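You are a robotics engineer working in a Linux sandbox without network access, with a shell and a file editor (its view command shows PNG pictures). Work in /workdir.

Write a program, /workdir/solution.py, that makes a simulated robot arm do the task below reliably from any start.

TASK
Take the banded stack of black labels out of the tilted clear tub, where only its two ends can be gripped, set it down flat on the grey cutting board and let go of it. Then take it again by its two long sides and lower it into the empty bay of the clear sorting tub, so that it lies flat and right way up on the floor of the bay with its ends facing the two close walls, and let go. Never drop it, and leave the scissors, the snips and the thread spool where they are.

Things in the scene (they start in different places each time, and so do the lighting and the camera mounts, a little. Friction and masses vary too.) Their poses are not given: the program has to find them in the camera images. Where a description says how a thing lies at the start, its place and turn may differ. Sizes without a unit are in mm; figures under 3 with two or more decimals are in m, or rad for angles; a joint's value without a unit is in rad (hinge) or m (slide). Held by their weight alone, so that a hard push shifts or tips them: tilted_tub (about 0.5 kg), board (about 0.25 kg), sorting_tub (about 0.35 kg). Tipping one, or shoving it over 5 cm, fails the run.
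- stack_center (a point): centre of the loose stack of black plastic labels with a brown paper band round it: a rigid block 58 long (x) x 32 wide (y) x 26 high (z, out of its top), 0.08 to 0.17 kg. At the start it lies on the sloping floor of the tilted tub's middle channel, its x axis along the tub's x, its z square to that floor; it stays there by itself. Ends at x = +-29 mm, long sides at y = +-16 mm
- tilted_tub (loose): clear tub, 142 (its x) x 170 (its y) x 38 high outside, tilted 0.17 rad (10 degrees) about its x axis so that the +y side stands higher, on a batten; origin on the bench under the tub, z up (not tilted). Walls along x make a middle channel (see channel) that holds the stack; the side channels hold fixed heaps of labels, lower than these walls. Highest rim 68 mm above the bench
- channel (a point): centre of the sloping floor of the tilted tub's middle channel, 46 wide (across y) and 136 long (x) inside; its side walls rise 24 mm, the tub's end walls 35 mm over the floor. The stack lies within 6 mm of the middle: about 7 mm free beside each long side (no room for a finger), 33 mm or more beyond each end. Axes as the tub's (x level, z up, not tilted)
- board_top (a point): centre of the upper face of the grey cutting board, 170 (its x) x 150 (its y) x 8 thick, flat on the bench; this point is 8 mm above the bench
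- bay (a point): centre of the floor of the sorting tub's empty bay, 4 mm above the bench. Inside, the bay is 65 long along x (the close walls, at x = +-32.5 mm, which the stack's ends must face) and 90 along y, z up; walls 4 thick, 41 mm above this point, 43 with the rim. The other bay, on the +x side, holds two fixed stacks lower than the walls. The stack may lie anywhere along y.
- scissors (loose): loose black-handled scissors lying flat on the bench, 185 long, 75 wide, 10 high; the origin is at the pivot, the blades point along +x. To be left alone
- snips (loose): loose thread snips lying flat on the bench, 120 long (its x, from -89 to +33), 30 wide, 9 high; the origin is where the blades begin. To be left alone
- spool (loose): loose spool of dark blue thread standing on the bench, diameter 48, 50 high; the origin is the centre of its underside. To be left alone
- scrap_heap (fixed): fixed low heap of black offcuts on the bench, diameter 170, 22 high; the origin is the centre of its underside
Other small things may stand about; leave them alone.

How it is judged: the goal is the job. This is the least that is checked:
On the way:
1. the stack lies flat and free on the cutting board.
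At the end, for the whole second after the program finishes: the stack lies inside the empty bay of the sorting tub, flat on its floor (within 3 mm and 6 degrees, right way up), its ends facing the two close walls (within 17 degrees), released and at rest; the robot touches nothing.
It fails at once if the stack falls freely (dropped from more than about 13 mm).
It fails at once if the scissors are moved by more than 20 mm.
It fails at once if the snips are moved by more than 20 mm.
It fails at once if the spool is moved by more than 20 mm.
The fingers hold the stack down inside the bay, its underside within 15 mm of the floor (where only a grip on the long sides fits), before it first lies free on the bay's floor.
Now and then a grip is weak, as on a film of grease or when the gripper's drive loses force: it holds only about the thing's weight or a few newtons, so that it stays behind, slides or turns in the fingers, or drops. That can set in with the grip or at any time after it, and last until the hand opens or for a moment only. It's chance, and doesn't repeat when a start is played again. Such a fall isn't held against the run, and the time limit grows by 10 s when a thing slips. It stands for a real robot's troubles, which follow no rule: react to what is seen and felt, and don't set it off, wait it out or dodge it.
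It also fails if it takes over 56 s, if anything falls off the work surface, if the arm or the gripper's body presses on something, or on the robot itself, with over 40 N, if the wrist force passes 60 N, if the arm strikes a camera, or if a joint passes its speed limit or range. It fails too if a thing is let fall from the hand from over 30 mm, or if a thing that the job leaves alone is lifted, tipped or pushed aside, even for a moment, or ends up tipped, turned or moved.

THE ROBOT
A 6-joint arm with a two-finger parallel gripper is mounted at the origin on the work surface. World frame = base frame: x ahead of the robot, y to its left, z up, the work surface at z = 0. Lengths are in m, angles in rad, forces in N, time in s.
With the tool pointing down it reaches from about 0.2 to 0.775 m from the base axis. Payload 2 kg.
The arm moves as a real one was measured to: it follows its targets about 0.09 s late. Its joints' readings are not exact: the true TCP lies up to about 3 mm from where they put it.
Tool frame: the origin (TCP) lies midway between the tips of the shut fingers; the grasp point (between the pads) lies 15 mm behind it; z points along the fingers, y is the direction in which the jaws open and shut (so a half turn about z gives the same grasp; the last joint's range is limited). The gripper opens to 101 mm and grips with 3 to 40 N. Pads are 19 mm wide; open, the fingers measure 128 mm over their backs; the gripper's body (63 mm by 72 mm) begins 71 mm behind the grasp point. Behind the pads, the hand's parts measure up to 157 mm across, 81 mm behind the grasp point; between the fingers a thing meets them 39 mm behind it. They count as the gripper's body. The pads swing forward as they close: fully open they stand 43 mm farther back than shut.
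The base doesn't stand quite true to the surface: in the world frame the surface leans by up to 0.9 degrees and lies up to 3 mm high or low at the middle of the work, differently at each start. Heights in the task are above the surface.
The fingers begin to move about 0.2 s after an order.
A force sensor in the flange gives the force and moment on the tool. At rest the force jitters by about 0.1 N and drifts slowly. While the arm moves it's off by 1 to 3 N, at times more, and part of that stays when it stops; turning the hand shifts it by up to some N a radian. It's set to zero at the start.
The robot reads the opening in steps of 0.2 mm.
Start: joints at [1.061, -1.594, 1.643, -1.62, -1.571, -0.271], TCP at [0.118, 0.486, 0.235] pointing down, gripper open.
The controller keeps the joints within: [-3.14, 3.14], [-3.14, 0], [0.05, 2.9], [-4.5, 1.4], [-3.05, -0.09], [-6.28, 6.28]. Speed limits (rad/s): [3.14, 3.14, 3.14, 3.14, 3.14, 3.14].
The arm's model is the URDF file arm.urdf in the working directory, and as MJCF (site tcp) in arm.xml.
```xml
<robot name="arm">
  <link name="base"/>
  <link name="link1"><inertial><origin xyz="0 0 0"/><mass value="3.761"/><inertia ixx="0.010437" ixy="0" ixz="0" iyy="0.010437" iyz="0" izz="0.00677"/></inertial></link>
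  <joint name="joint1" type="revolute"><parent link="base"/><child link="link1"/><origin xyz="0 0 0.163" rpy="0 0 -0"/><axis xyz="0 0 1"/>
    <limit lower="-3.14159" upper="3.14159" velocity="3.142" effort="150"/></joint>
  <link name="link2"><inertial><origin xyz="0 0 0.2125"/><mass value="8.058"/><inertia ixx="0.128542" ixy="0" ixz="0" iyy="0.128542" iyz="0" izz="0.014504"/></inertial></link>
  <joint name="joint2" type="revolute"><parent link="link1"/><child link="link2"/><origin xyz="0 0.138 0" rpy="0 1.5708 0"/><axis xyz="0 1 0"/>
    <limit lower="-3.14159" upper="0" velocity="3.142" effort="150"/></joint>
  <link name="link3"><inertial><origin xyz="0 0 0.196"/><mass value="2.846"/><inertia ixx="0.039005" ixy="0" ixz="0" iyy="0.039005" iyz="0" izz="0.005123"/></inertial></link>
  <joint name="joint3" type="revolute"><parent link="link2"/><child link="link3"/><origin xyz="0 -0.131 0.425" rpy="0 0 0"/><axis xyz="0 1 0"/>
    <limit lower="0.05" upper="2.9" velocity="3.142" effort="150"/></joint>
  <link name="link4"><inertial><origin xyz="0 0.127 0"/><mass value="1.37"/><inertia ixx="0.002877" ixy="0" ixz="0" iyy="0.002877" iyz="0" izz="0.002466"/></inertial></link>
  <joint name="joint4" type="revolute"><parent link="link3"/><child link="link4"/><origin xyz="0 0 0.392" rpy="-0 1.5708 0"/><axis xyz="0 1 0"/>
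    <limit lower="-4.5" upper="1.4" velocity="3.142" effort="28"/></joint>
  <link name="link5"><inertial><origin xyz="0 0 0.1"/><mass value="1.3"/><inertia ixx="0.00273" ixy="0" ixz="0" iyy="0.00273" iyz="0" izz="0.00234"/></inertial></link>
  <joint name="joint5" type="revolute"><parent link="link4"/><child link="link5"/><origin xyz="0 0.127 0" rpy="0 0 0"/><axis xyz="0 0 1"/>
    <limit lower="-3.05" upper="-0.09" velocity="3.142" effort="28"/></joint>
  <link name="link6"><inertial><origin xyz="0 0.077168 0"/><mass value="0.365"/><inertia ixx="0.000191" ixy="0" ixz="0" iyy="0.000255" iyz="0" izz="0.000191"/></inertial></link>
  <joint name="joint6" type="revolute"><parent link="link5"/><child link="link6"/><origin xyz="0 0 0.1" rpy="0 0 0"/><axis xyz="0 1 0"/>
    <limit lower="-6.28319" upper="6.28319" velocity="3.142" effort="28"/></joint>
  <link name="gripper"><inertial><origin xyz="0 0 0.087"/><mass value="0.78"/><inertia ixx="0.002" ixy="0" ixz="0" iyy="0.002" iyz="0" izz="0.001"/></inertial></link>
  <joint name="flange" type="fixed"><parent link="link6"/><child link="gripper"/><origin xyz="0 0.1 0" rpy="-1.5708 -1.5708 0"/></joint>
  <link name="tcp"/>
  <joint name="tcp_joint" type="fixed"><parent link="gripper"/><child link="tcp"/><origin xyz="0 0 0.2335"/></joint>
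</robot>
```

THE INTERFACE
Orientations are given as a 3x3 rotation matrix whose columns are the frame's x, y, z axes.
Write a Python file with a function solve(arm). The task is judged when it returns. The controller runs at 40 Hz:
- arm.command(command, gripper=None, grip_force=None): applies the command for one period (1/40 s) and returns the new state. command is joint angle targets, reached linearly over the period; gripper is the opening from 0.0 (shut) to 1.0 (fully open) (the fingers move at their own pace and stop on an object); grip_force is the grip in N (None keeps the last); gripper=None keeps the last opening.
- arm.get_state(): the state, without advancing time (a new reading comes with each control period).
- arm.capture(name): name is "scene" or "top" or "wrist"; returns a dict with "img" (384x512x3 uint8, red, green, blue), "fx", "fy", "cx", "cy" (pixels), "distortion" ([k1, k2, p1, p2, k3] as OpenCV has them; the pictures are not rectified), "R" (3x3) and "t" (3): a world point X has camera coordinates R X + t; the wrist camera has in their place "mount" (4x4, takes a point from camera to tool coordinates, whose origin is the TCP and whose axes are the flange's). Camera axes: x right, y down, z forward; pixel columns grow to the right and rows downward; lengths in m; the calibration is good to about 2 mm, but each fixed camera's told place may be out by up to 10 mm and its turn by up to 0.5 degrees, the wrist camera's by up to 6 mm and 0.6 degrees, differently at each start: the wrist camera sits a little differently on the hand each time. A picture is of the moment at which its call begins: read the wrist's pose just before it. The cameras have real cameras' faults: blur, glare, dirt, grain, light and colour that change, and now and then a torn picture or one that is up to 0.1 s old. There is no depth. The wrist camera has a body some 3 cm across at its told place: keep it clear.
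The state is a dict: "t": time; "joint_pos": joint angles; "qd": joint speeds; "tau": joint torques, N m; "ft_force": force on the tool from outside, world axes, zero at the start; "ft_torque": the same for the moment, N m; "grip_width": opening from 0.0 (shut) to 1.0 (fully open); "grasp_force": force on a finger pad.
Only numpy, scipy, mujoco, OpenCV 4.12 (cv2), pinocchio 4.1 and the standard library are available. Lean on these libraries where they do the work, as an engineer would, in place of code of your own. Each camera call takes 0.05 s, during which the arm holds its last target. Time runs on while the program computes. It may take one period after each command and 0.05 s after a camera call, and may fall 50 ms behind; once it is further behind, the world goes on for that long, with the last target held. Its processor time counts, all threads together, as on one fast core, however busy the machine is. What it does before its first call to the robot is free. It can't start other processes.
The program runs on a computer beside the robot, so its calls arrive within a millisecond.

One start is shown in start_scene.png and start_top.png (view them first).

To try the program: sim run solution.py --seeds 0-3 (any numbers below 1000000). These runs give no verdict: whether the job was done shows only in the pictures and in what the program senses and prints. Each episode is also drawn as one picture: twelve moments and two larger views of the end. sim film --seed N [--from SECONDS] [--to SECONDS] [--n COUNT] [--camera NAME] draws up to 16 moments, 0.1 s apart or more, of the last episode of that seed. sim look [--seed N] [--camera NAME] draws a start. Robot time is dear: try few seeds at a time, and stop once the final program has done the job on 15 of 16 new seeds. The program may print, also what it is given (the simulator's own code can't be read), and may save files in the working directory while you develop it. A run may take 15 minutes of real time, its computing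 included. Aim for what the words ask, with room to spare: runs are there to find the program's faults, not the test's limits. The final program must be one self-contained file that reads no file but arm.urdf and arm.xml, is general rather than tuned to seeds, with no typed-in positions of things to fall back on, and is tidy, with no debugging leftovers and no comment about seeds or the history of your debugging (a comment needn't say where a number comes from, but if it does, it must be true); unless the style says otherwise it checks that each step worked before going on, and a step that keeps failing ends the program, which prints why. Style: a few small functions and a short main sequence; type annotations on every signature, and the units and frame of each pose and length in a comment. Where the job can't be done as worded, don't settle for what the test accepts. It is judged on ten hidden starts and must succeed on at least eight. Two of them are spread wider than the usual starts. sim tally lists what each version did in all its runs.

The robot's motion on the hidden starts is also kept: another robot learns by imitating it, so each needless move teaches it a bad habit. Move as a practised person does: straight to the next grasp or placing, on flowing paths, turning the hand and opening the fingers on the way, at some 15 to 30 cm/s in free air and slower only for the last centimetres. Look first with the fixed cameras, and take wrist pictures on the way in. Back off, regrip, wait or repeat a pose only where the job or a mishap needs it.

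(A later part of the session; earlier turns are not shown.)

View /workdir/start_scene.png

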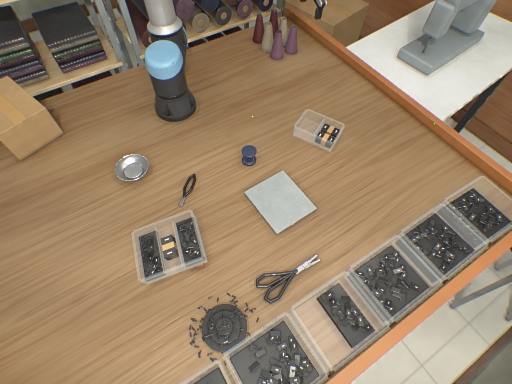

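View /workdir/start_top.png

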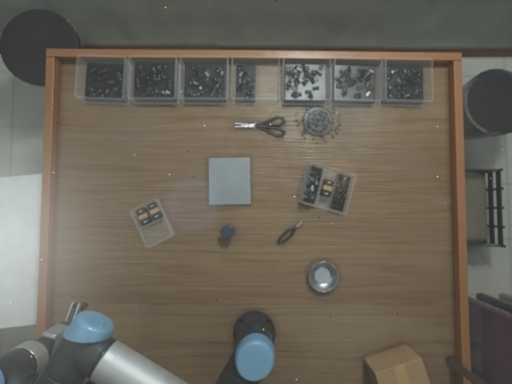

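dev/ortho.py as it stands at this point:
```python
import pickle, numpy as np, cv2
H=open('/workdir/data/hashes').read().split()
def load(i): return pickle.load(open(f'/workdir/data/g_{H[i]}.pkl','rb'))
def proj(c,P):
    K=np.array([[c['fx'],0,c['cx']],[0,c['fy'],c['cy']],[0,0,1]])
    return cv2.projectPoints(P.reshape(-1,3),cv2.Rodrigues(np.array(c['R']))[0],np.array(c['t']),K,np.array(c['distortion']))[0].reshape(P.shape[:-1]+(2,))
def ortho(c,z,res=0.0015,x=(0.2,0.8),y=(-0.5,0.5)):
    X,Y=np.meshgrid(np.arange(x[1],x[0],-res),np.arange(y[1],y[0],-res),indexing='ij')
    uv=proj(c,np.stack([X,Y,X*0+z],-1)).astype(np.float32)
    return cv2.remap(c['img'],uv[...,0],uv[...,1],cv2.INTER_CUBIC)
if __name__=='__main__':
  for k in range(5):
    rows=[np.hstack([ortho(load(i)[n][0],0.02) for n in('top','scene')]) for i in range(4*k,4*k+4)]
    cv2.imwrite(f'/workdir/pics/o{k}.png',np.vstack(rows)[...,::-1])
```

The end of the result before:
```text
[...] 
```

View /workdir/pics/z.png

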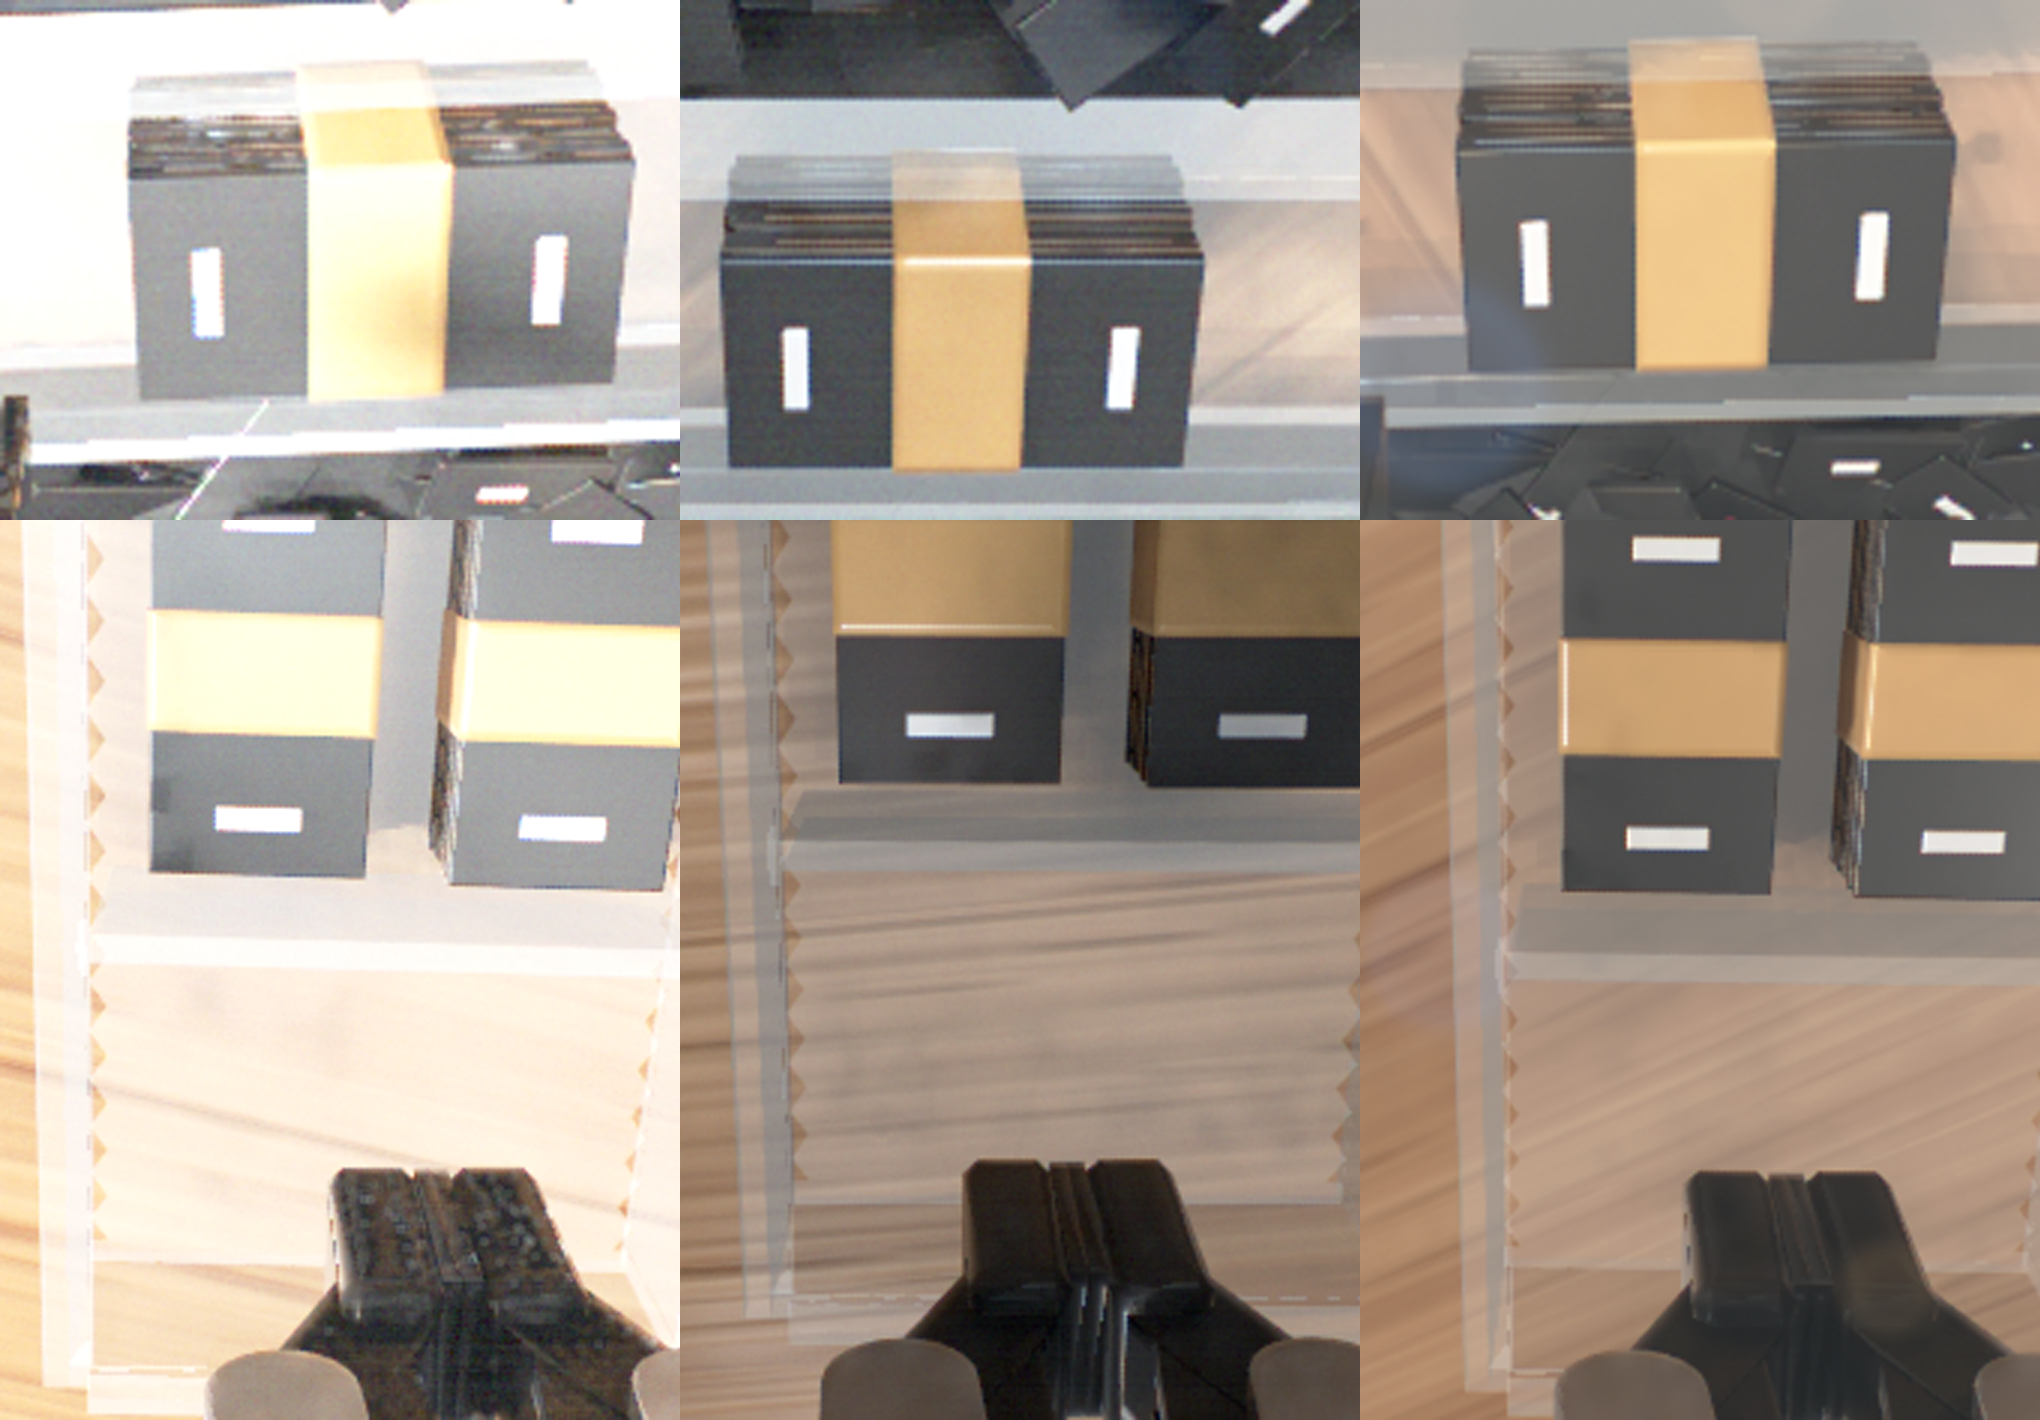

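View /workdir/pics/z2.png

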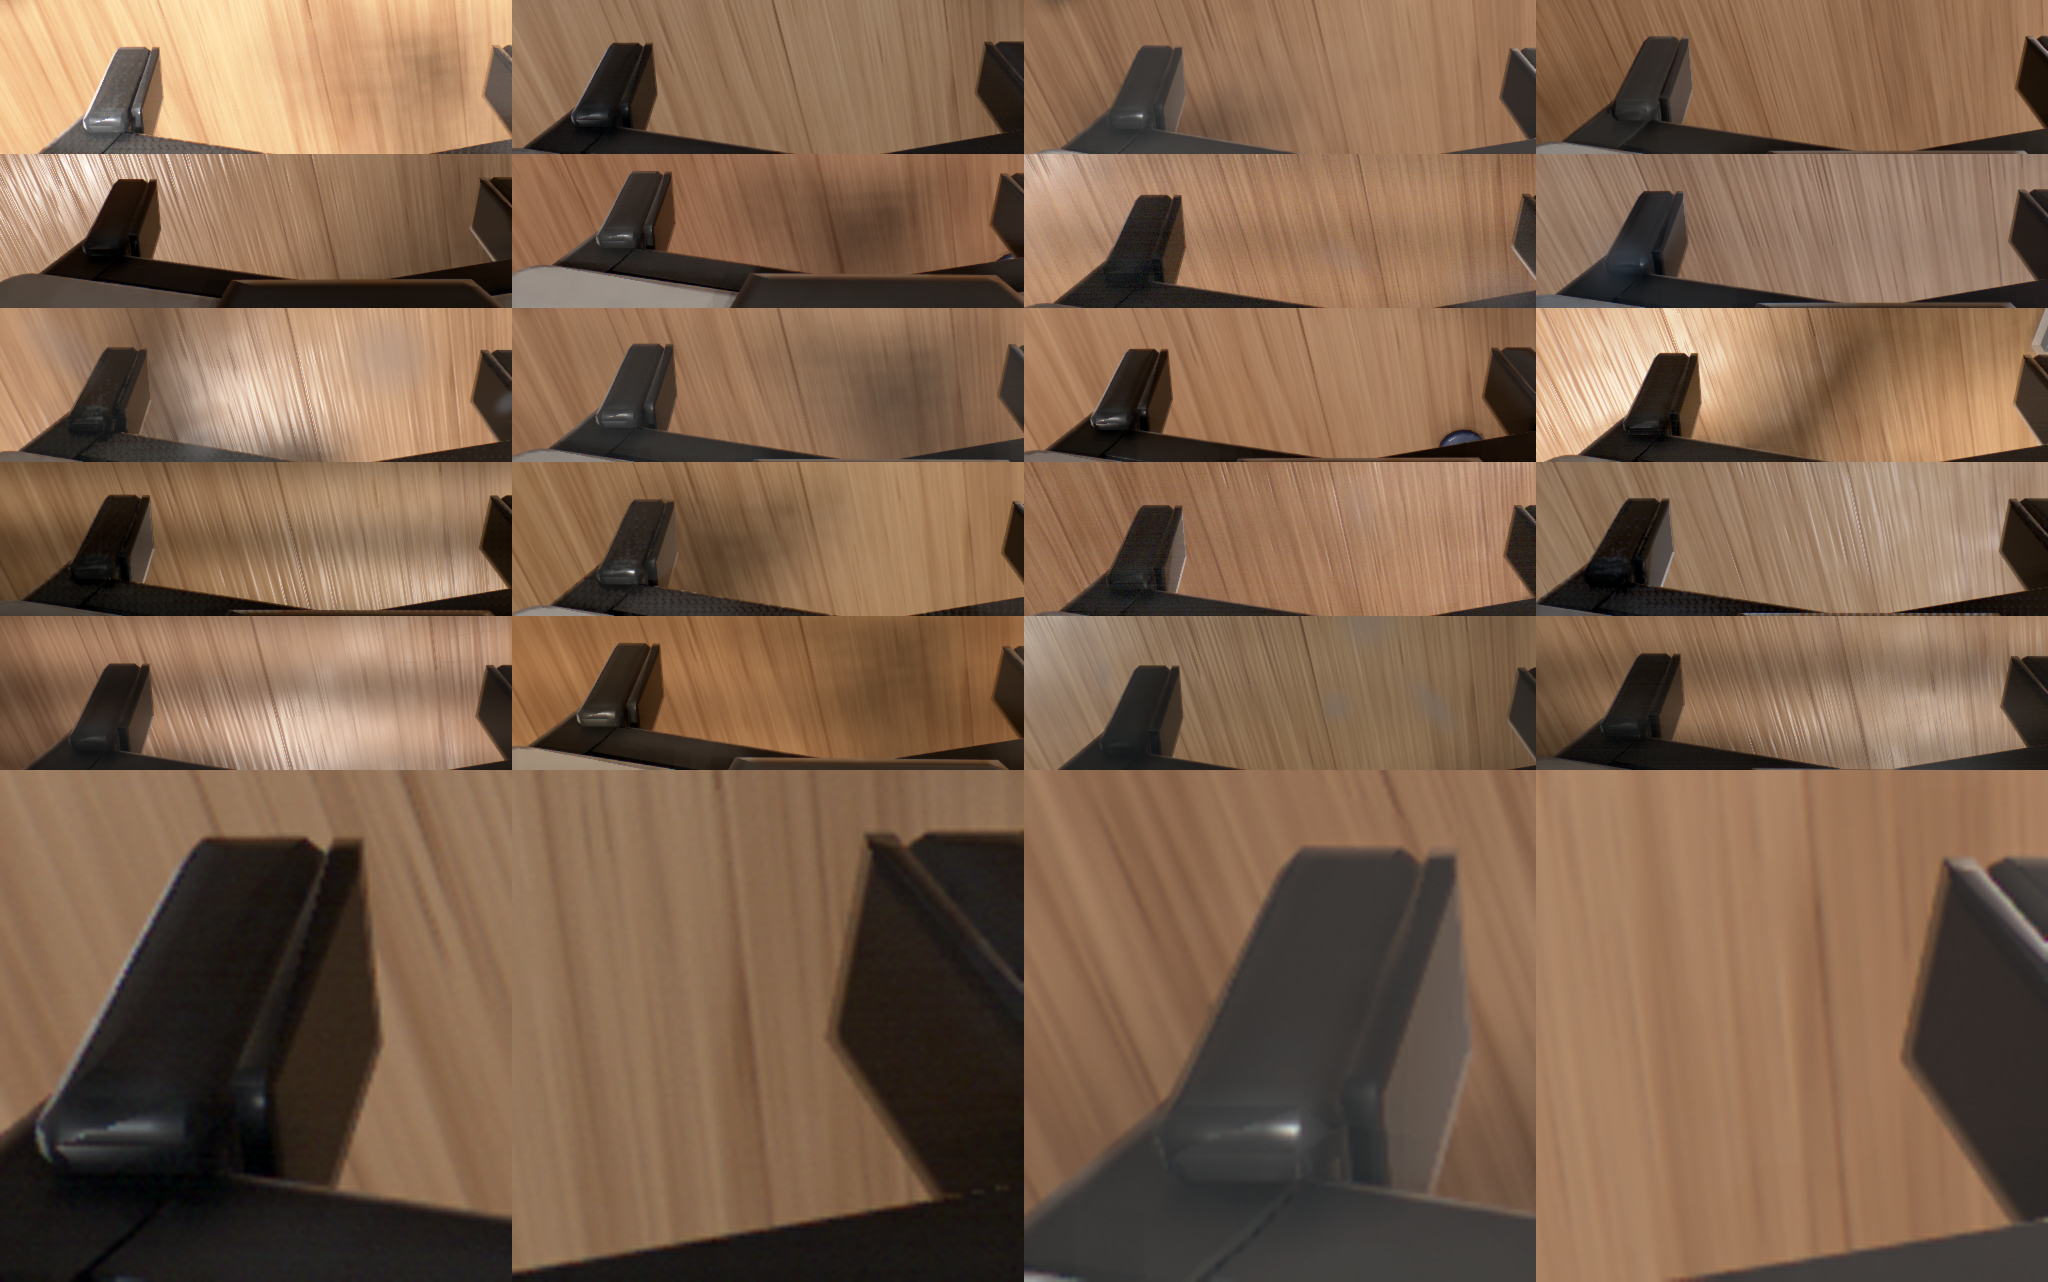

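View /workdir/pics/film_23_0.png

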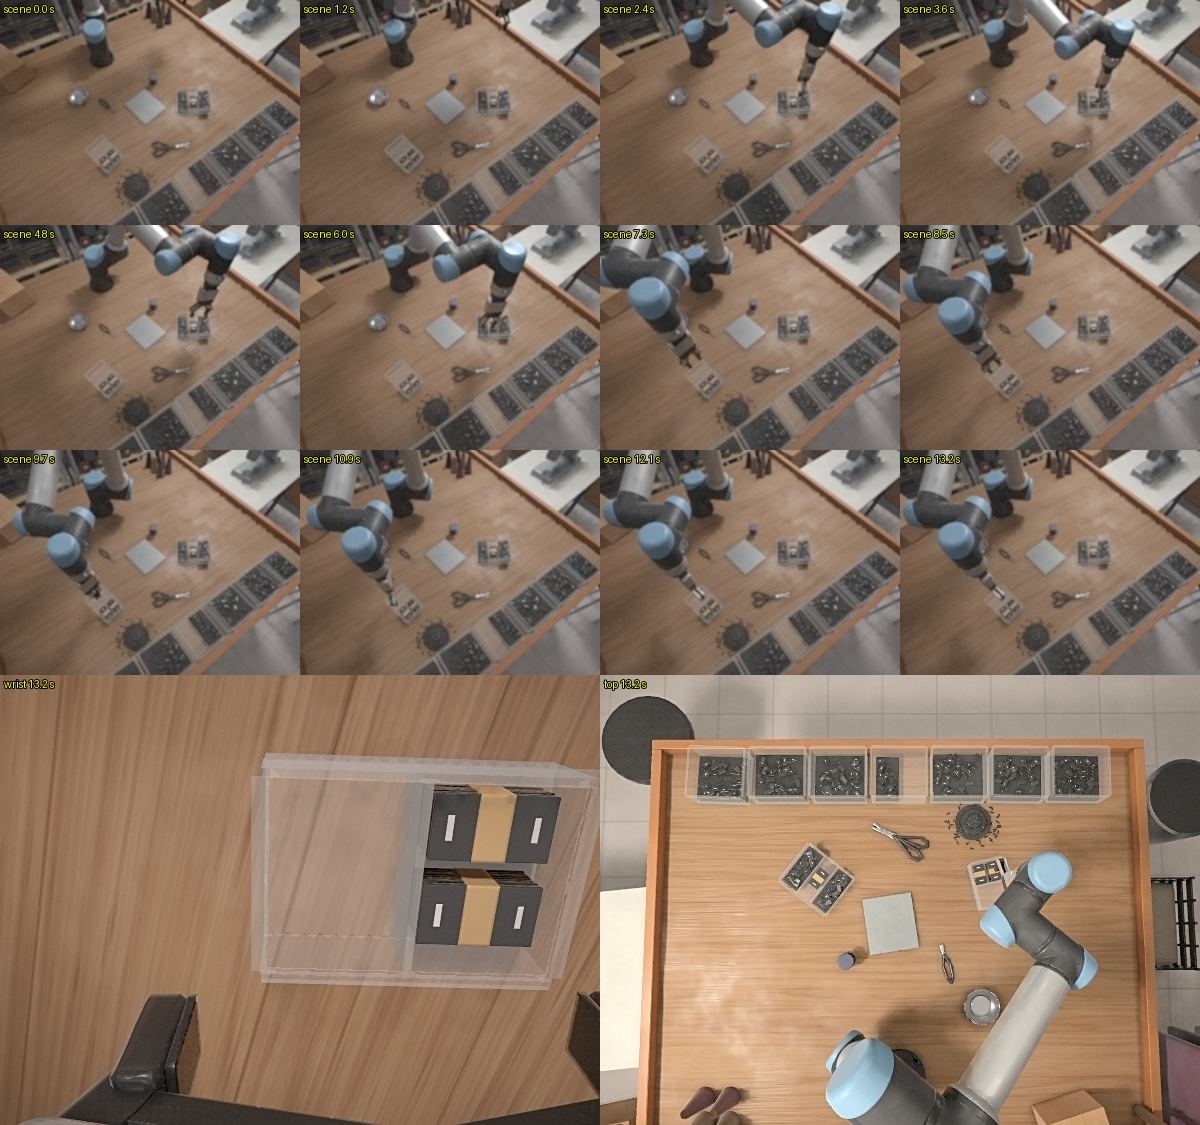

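```bash
cd /workdir; cat > dev/vis.py <<'E'
import numpy as np, cv2
from dataclasses import dataclass
from scipy.optimize import least_squares
from scipy.spatial.transform import Rotation
cv2.setNumThreads(1)
def pose(xyz=(0,0,0),rotvec=(0,0,0)):
    T=np.eye(4); T[:3,:3]=cv2.Rodrigues(np.array(rotvec,float))[0]; T[:3,3]=xyz; return T
inv=np.linalg.inv
@dataclass
class Shot:
    img: np.ndarray; K: np.ndarray; cam: np.ndarray
def mkshot(c,cam=None):
    K=np.array([[c['fx'],0,c['cx']],[0,c['fy'],c['cy']],[0,0,1]])
    maps=cv2.initUndistortRectifyMap(K,np.array(c['distortion']),None,K,(512,384),cv2.CV_32FC1)
    img=cv2.remap(c['img'],*maps,cv2.INTER_LINEAR,borderMode=cv2.BORDER_REPLICATE)
    if cam is None:
        cam=np.eye(4); cam[:3,:3]=c['R']; cam[:3,3]=c['t']; cam=inv(cam)
    return Shot(cv2.GaussianBlur(img.astype(np.float32),(0,0),.7),K,cam)
def project(shot,T,P):
    M=shot.K@(inv(shot.cam)@T)[:3]; Q=P@M[:,:3].T+M[:,3]; return Q[...,:2]/Q[...,2:]
LIGHT=(.4,.3,.3); WARM=(1.,0,-1.); RED=(1.,0,0); BAND=(1.,0,-.7)
def edge(a,b,col,n):
    a,b=np.array(a,float)/1000,np.array(b,float)/1000
    return np.array([[a+s*(b-a),(b-a)/np.linalg.norm(b-a),col] for s in np.linspace(.12,.88,n)])
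def ring(x,y,l,w,z,col,n,bright):
    c=[(x-l/2,y-w/2,z),(x+l/2,y-w/2,z),(x+l/2,y+w/2,z),(x-l/2,y+w/2,z)]
    if not bright: c=c[::-1]
    return [edge(c[i],c[(i+1)%4],col,n) for i in range(4)]
def measure(shot,T,E,reach):
    uv=project(shot,T,E[:,0]); t=project(shot,T,E[:,0]+1e-3*E[:,1])-uv; t/=np.linalg.norm(t,axis=1,keepdims=True)
    n=np.c_[t[:,1],-t[:,0]]
    s=np.arange(-reach-1,reach+1.01,.5); G=(uv[:,None]+s[:,None]*n[:,None]).astype(np.float32)
    prof=np.einsum('nsc,nc->ns',cv2.remap(shot.img,G[...,0],G[...,1],cv2.INTER_CUBIC,borderMode=cv2.BORDER_REPLICATE),E[:,2])
    g=prof[:,2:]-prof[:,:-2]; k=g[:,1:-1].argmax(1)+1; i=np.arange(len(g)); a,b,c=g[i,k-1],g[i,k],g[i,k+1]
    ok=(b>3)&(b>=a)&(b>=c); off=s[k+1]+.25*(a-c)/np.minimum(a-2*b+c,-1e-6)
    inside=(uv>2).all(1)&(uv<(509,381)).all(1)
    return uv+off[:,None]*n,n,ok&inside,inside
def fit(shot,T0,E,sig,reaches=(6,3,2)):
    x=np.zeros(7); sig=np.r_[sig,.5]; at=lambda x:T0@pose(x[:3]*sig[:3],x[3:6]*sig[3:6])
    for r in reaches:
        p,n,ok,ins=measure(shot,at(x),E,r)
        err=lambda x:((p-project(shot,at(x),E[:,0]))*n).sum(1)+x[6]*sig[6]
        x=least_squares(lambda x:np.r_[err(x)[ok],.3*x],x,loss='cauchy',f_scale=r/4,max_nfev=8).x
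    e=err(x); good=ok&(abs(e)<1)
    return at(x),good.sum()/max(1,ins.sum()),(p,n,good,e,x[6]*sig[6])
def draw(shot,T,E,info=None,s=4,pad=15):
    uv=project(shot,T,E[:,0]); lo=np.maximum(uv.min(0)-pad,0).astype(int); hi=np.minimum(uv.max(0)+pad,(512,384)).astype(int)
    im=cv2.resize(shot.img[lo[1]:hi[1],lo[0]:hi[0]].clip(0,255).astype(np.uint8),None,fx=s,fy=s,interpolation=cv2.INTER_CUBIC)[...,::-1].copy()
    for k,p in enumerate(uv): cv2.circle(im,tuple(np.round((p-lo+.5)*s-.5).astype(int)),2,(0,255,0) if info is None or info[2][k] else (0,0,255),-1)
    return im
def sheet(ims,name,cols=4):
    h=max(i.shape[0] for i in ims); w=max(i.shape[1] for i in ims); S=np.zeros((h*-(-len(ims)//cols),w*cols,3),np.uint8)
    for k,i in enumerate(ims): S[k//cols*h:k//cols*h+i.shape[0],k%cols*w:k%cols*w+i.shape[1]]=i
    cv2.imwrite(f'/workdir/pics/{name}.png',S)
E
cat > dev/calf.py <<'E'
from vis import *; from ortho import load
np.set_printoptions(precision=2,suppress=True,linewidth=170)
def fingers(p):
    z,y,xf,xn,yo,xo,dy=p
    E=[edge((7,-y,z),(-8,-y,z),RED,8)[:, :],edge((xf,-y,z-1),(xf,-y,z-14),RED,8),edge((xn,-61,z),(xn,-55,z),RED,6),edge((xo,-yo-dy,z-24),(xo,-yo,z-3),RED,8),
       edge((-8,y,z),(7,y,z),RED,8),edge((xf,y,z-14),(xf,y,z-1),RED,8),edge((xn,55,z),(xn,61,z),RED,6)]
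    return np.concatenate(E)
p=np.array([-43,50.5,-11,7.5,63,7,0.])
C=[load(i)['wrist'][0] for i in range(20)]; S=[mkshot(c,np.array(c['mount'])) for c in C]
sig=np.r_[[.002]*3,[.0035]*3]
for it in range(4):
    E=fingers(p); R=[fit(s,np.eye(4),E,np.r_[[.003]*3,[.004]*3],(20,10,4,2)) for s in S]
    def res(v):
        E=fingers(v[:7]); out=[]
        for k,(s,r) in enumerate(zip(S,R)):
            x=v[7+6*k:13+6*k]; pp,n,ok,_=measure(s,r[0],E0,3) if k not in cache else cache[k]; cache[k]=pp,n,ok,_
            T=s.cam@pose(x[:3]*sig[:3],x[3:]*sig[3:])@inv(s.cam)
            out+= [((pp-project(s,T,E[:,0]))*n).sum(1)[ok]/.5, x*.5]
        return np.concatenate(out+[[(v[5]-7)*1,(v[1]-50.5)*20]])
    cache={};E0=E
    v=least_squares(res,np.r_[p,np.zeros(120)],loss='soft_l1').x; p=v[:7]; print(p,np.array([r[1] for r in R]))
X=v[7:].reshape(20,6)*sig*1000; print(X.mean(0),X.std(0))
print(np.array([r[0][:3,3]*1000 for r in R]).T)
sheet([draw(s,r[0],E,r[2],2) for s,r in zip(S,R)],'f',2)
E
cd dev; python calf.py
```

View /workdir/pics/f.png

```text
[-44.99  50.5   -9.77   8.82  63.56   7.65  -0.21] [1.   0.96 0.98 1.   1.   0.98 1.   0.92 1.   1.   0.94 1.   0.87 0.3  0.98 0.02 0.98 0.93 1.   1.  ]
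[-45.07  50.5  -10.04   8.51  63.13   8.14  -0.26] [1.   0.94 0.96 1.   1.   0.69 1.   0.92 0.96 0.98 0.98 0.98 0.94 0.96 0.98 0.23 1.   0.94 1.   1.  ]
[-44.91  50.5  -10.26   8.3   63.22   7.78  -0.23] [1.   0.94 0.98 1.   1.   0.02 1.   0.98 0.98 0.96 1.   0.98 0.94 0.2  0.98 0.31 1.   0.98 1.   1.  ]
[-44.53  50.5   -9.79   8.77  63.59   7.52  -0.2 ] [1.   0.94 0.98 1.   1.   0.06 1.   0.94 1.   0.98 1.   1.   0.94 0.15 0.98 0.48 0.98 0.98 1.   1.  ]
[ 0.   -0.97  0.86  0.92  1.58  4.86] [ 2.65  3.3   5.52  3.47  3.84 18.58]
[[-0.36  0.53 -2.17  2.95  3.36  2.34  3.09  2.37  1.55  2.47 -1.   -2.28  4.37  5.08 -0.12 -5.95 -0.73  6.47 -0.26  0.66]
 [ 1.63 -4.02  0.77 -0.18  0.    8.55  1.82 -1.92 -1.86  2.35 -3.84  2.25 -0.7   3.7   1.02  1.27 -0.99 -0.45  1.09 -3.09]
 [-1.37 -0.74  1.33 -1.23  4.85 20.77 -4.08 -0.67 -1.13 -0.42  3.05  1.46 -1.9   3.43  0.07 10.55 -2.35 -2.78 -4.23  1.25]]
```

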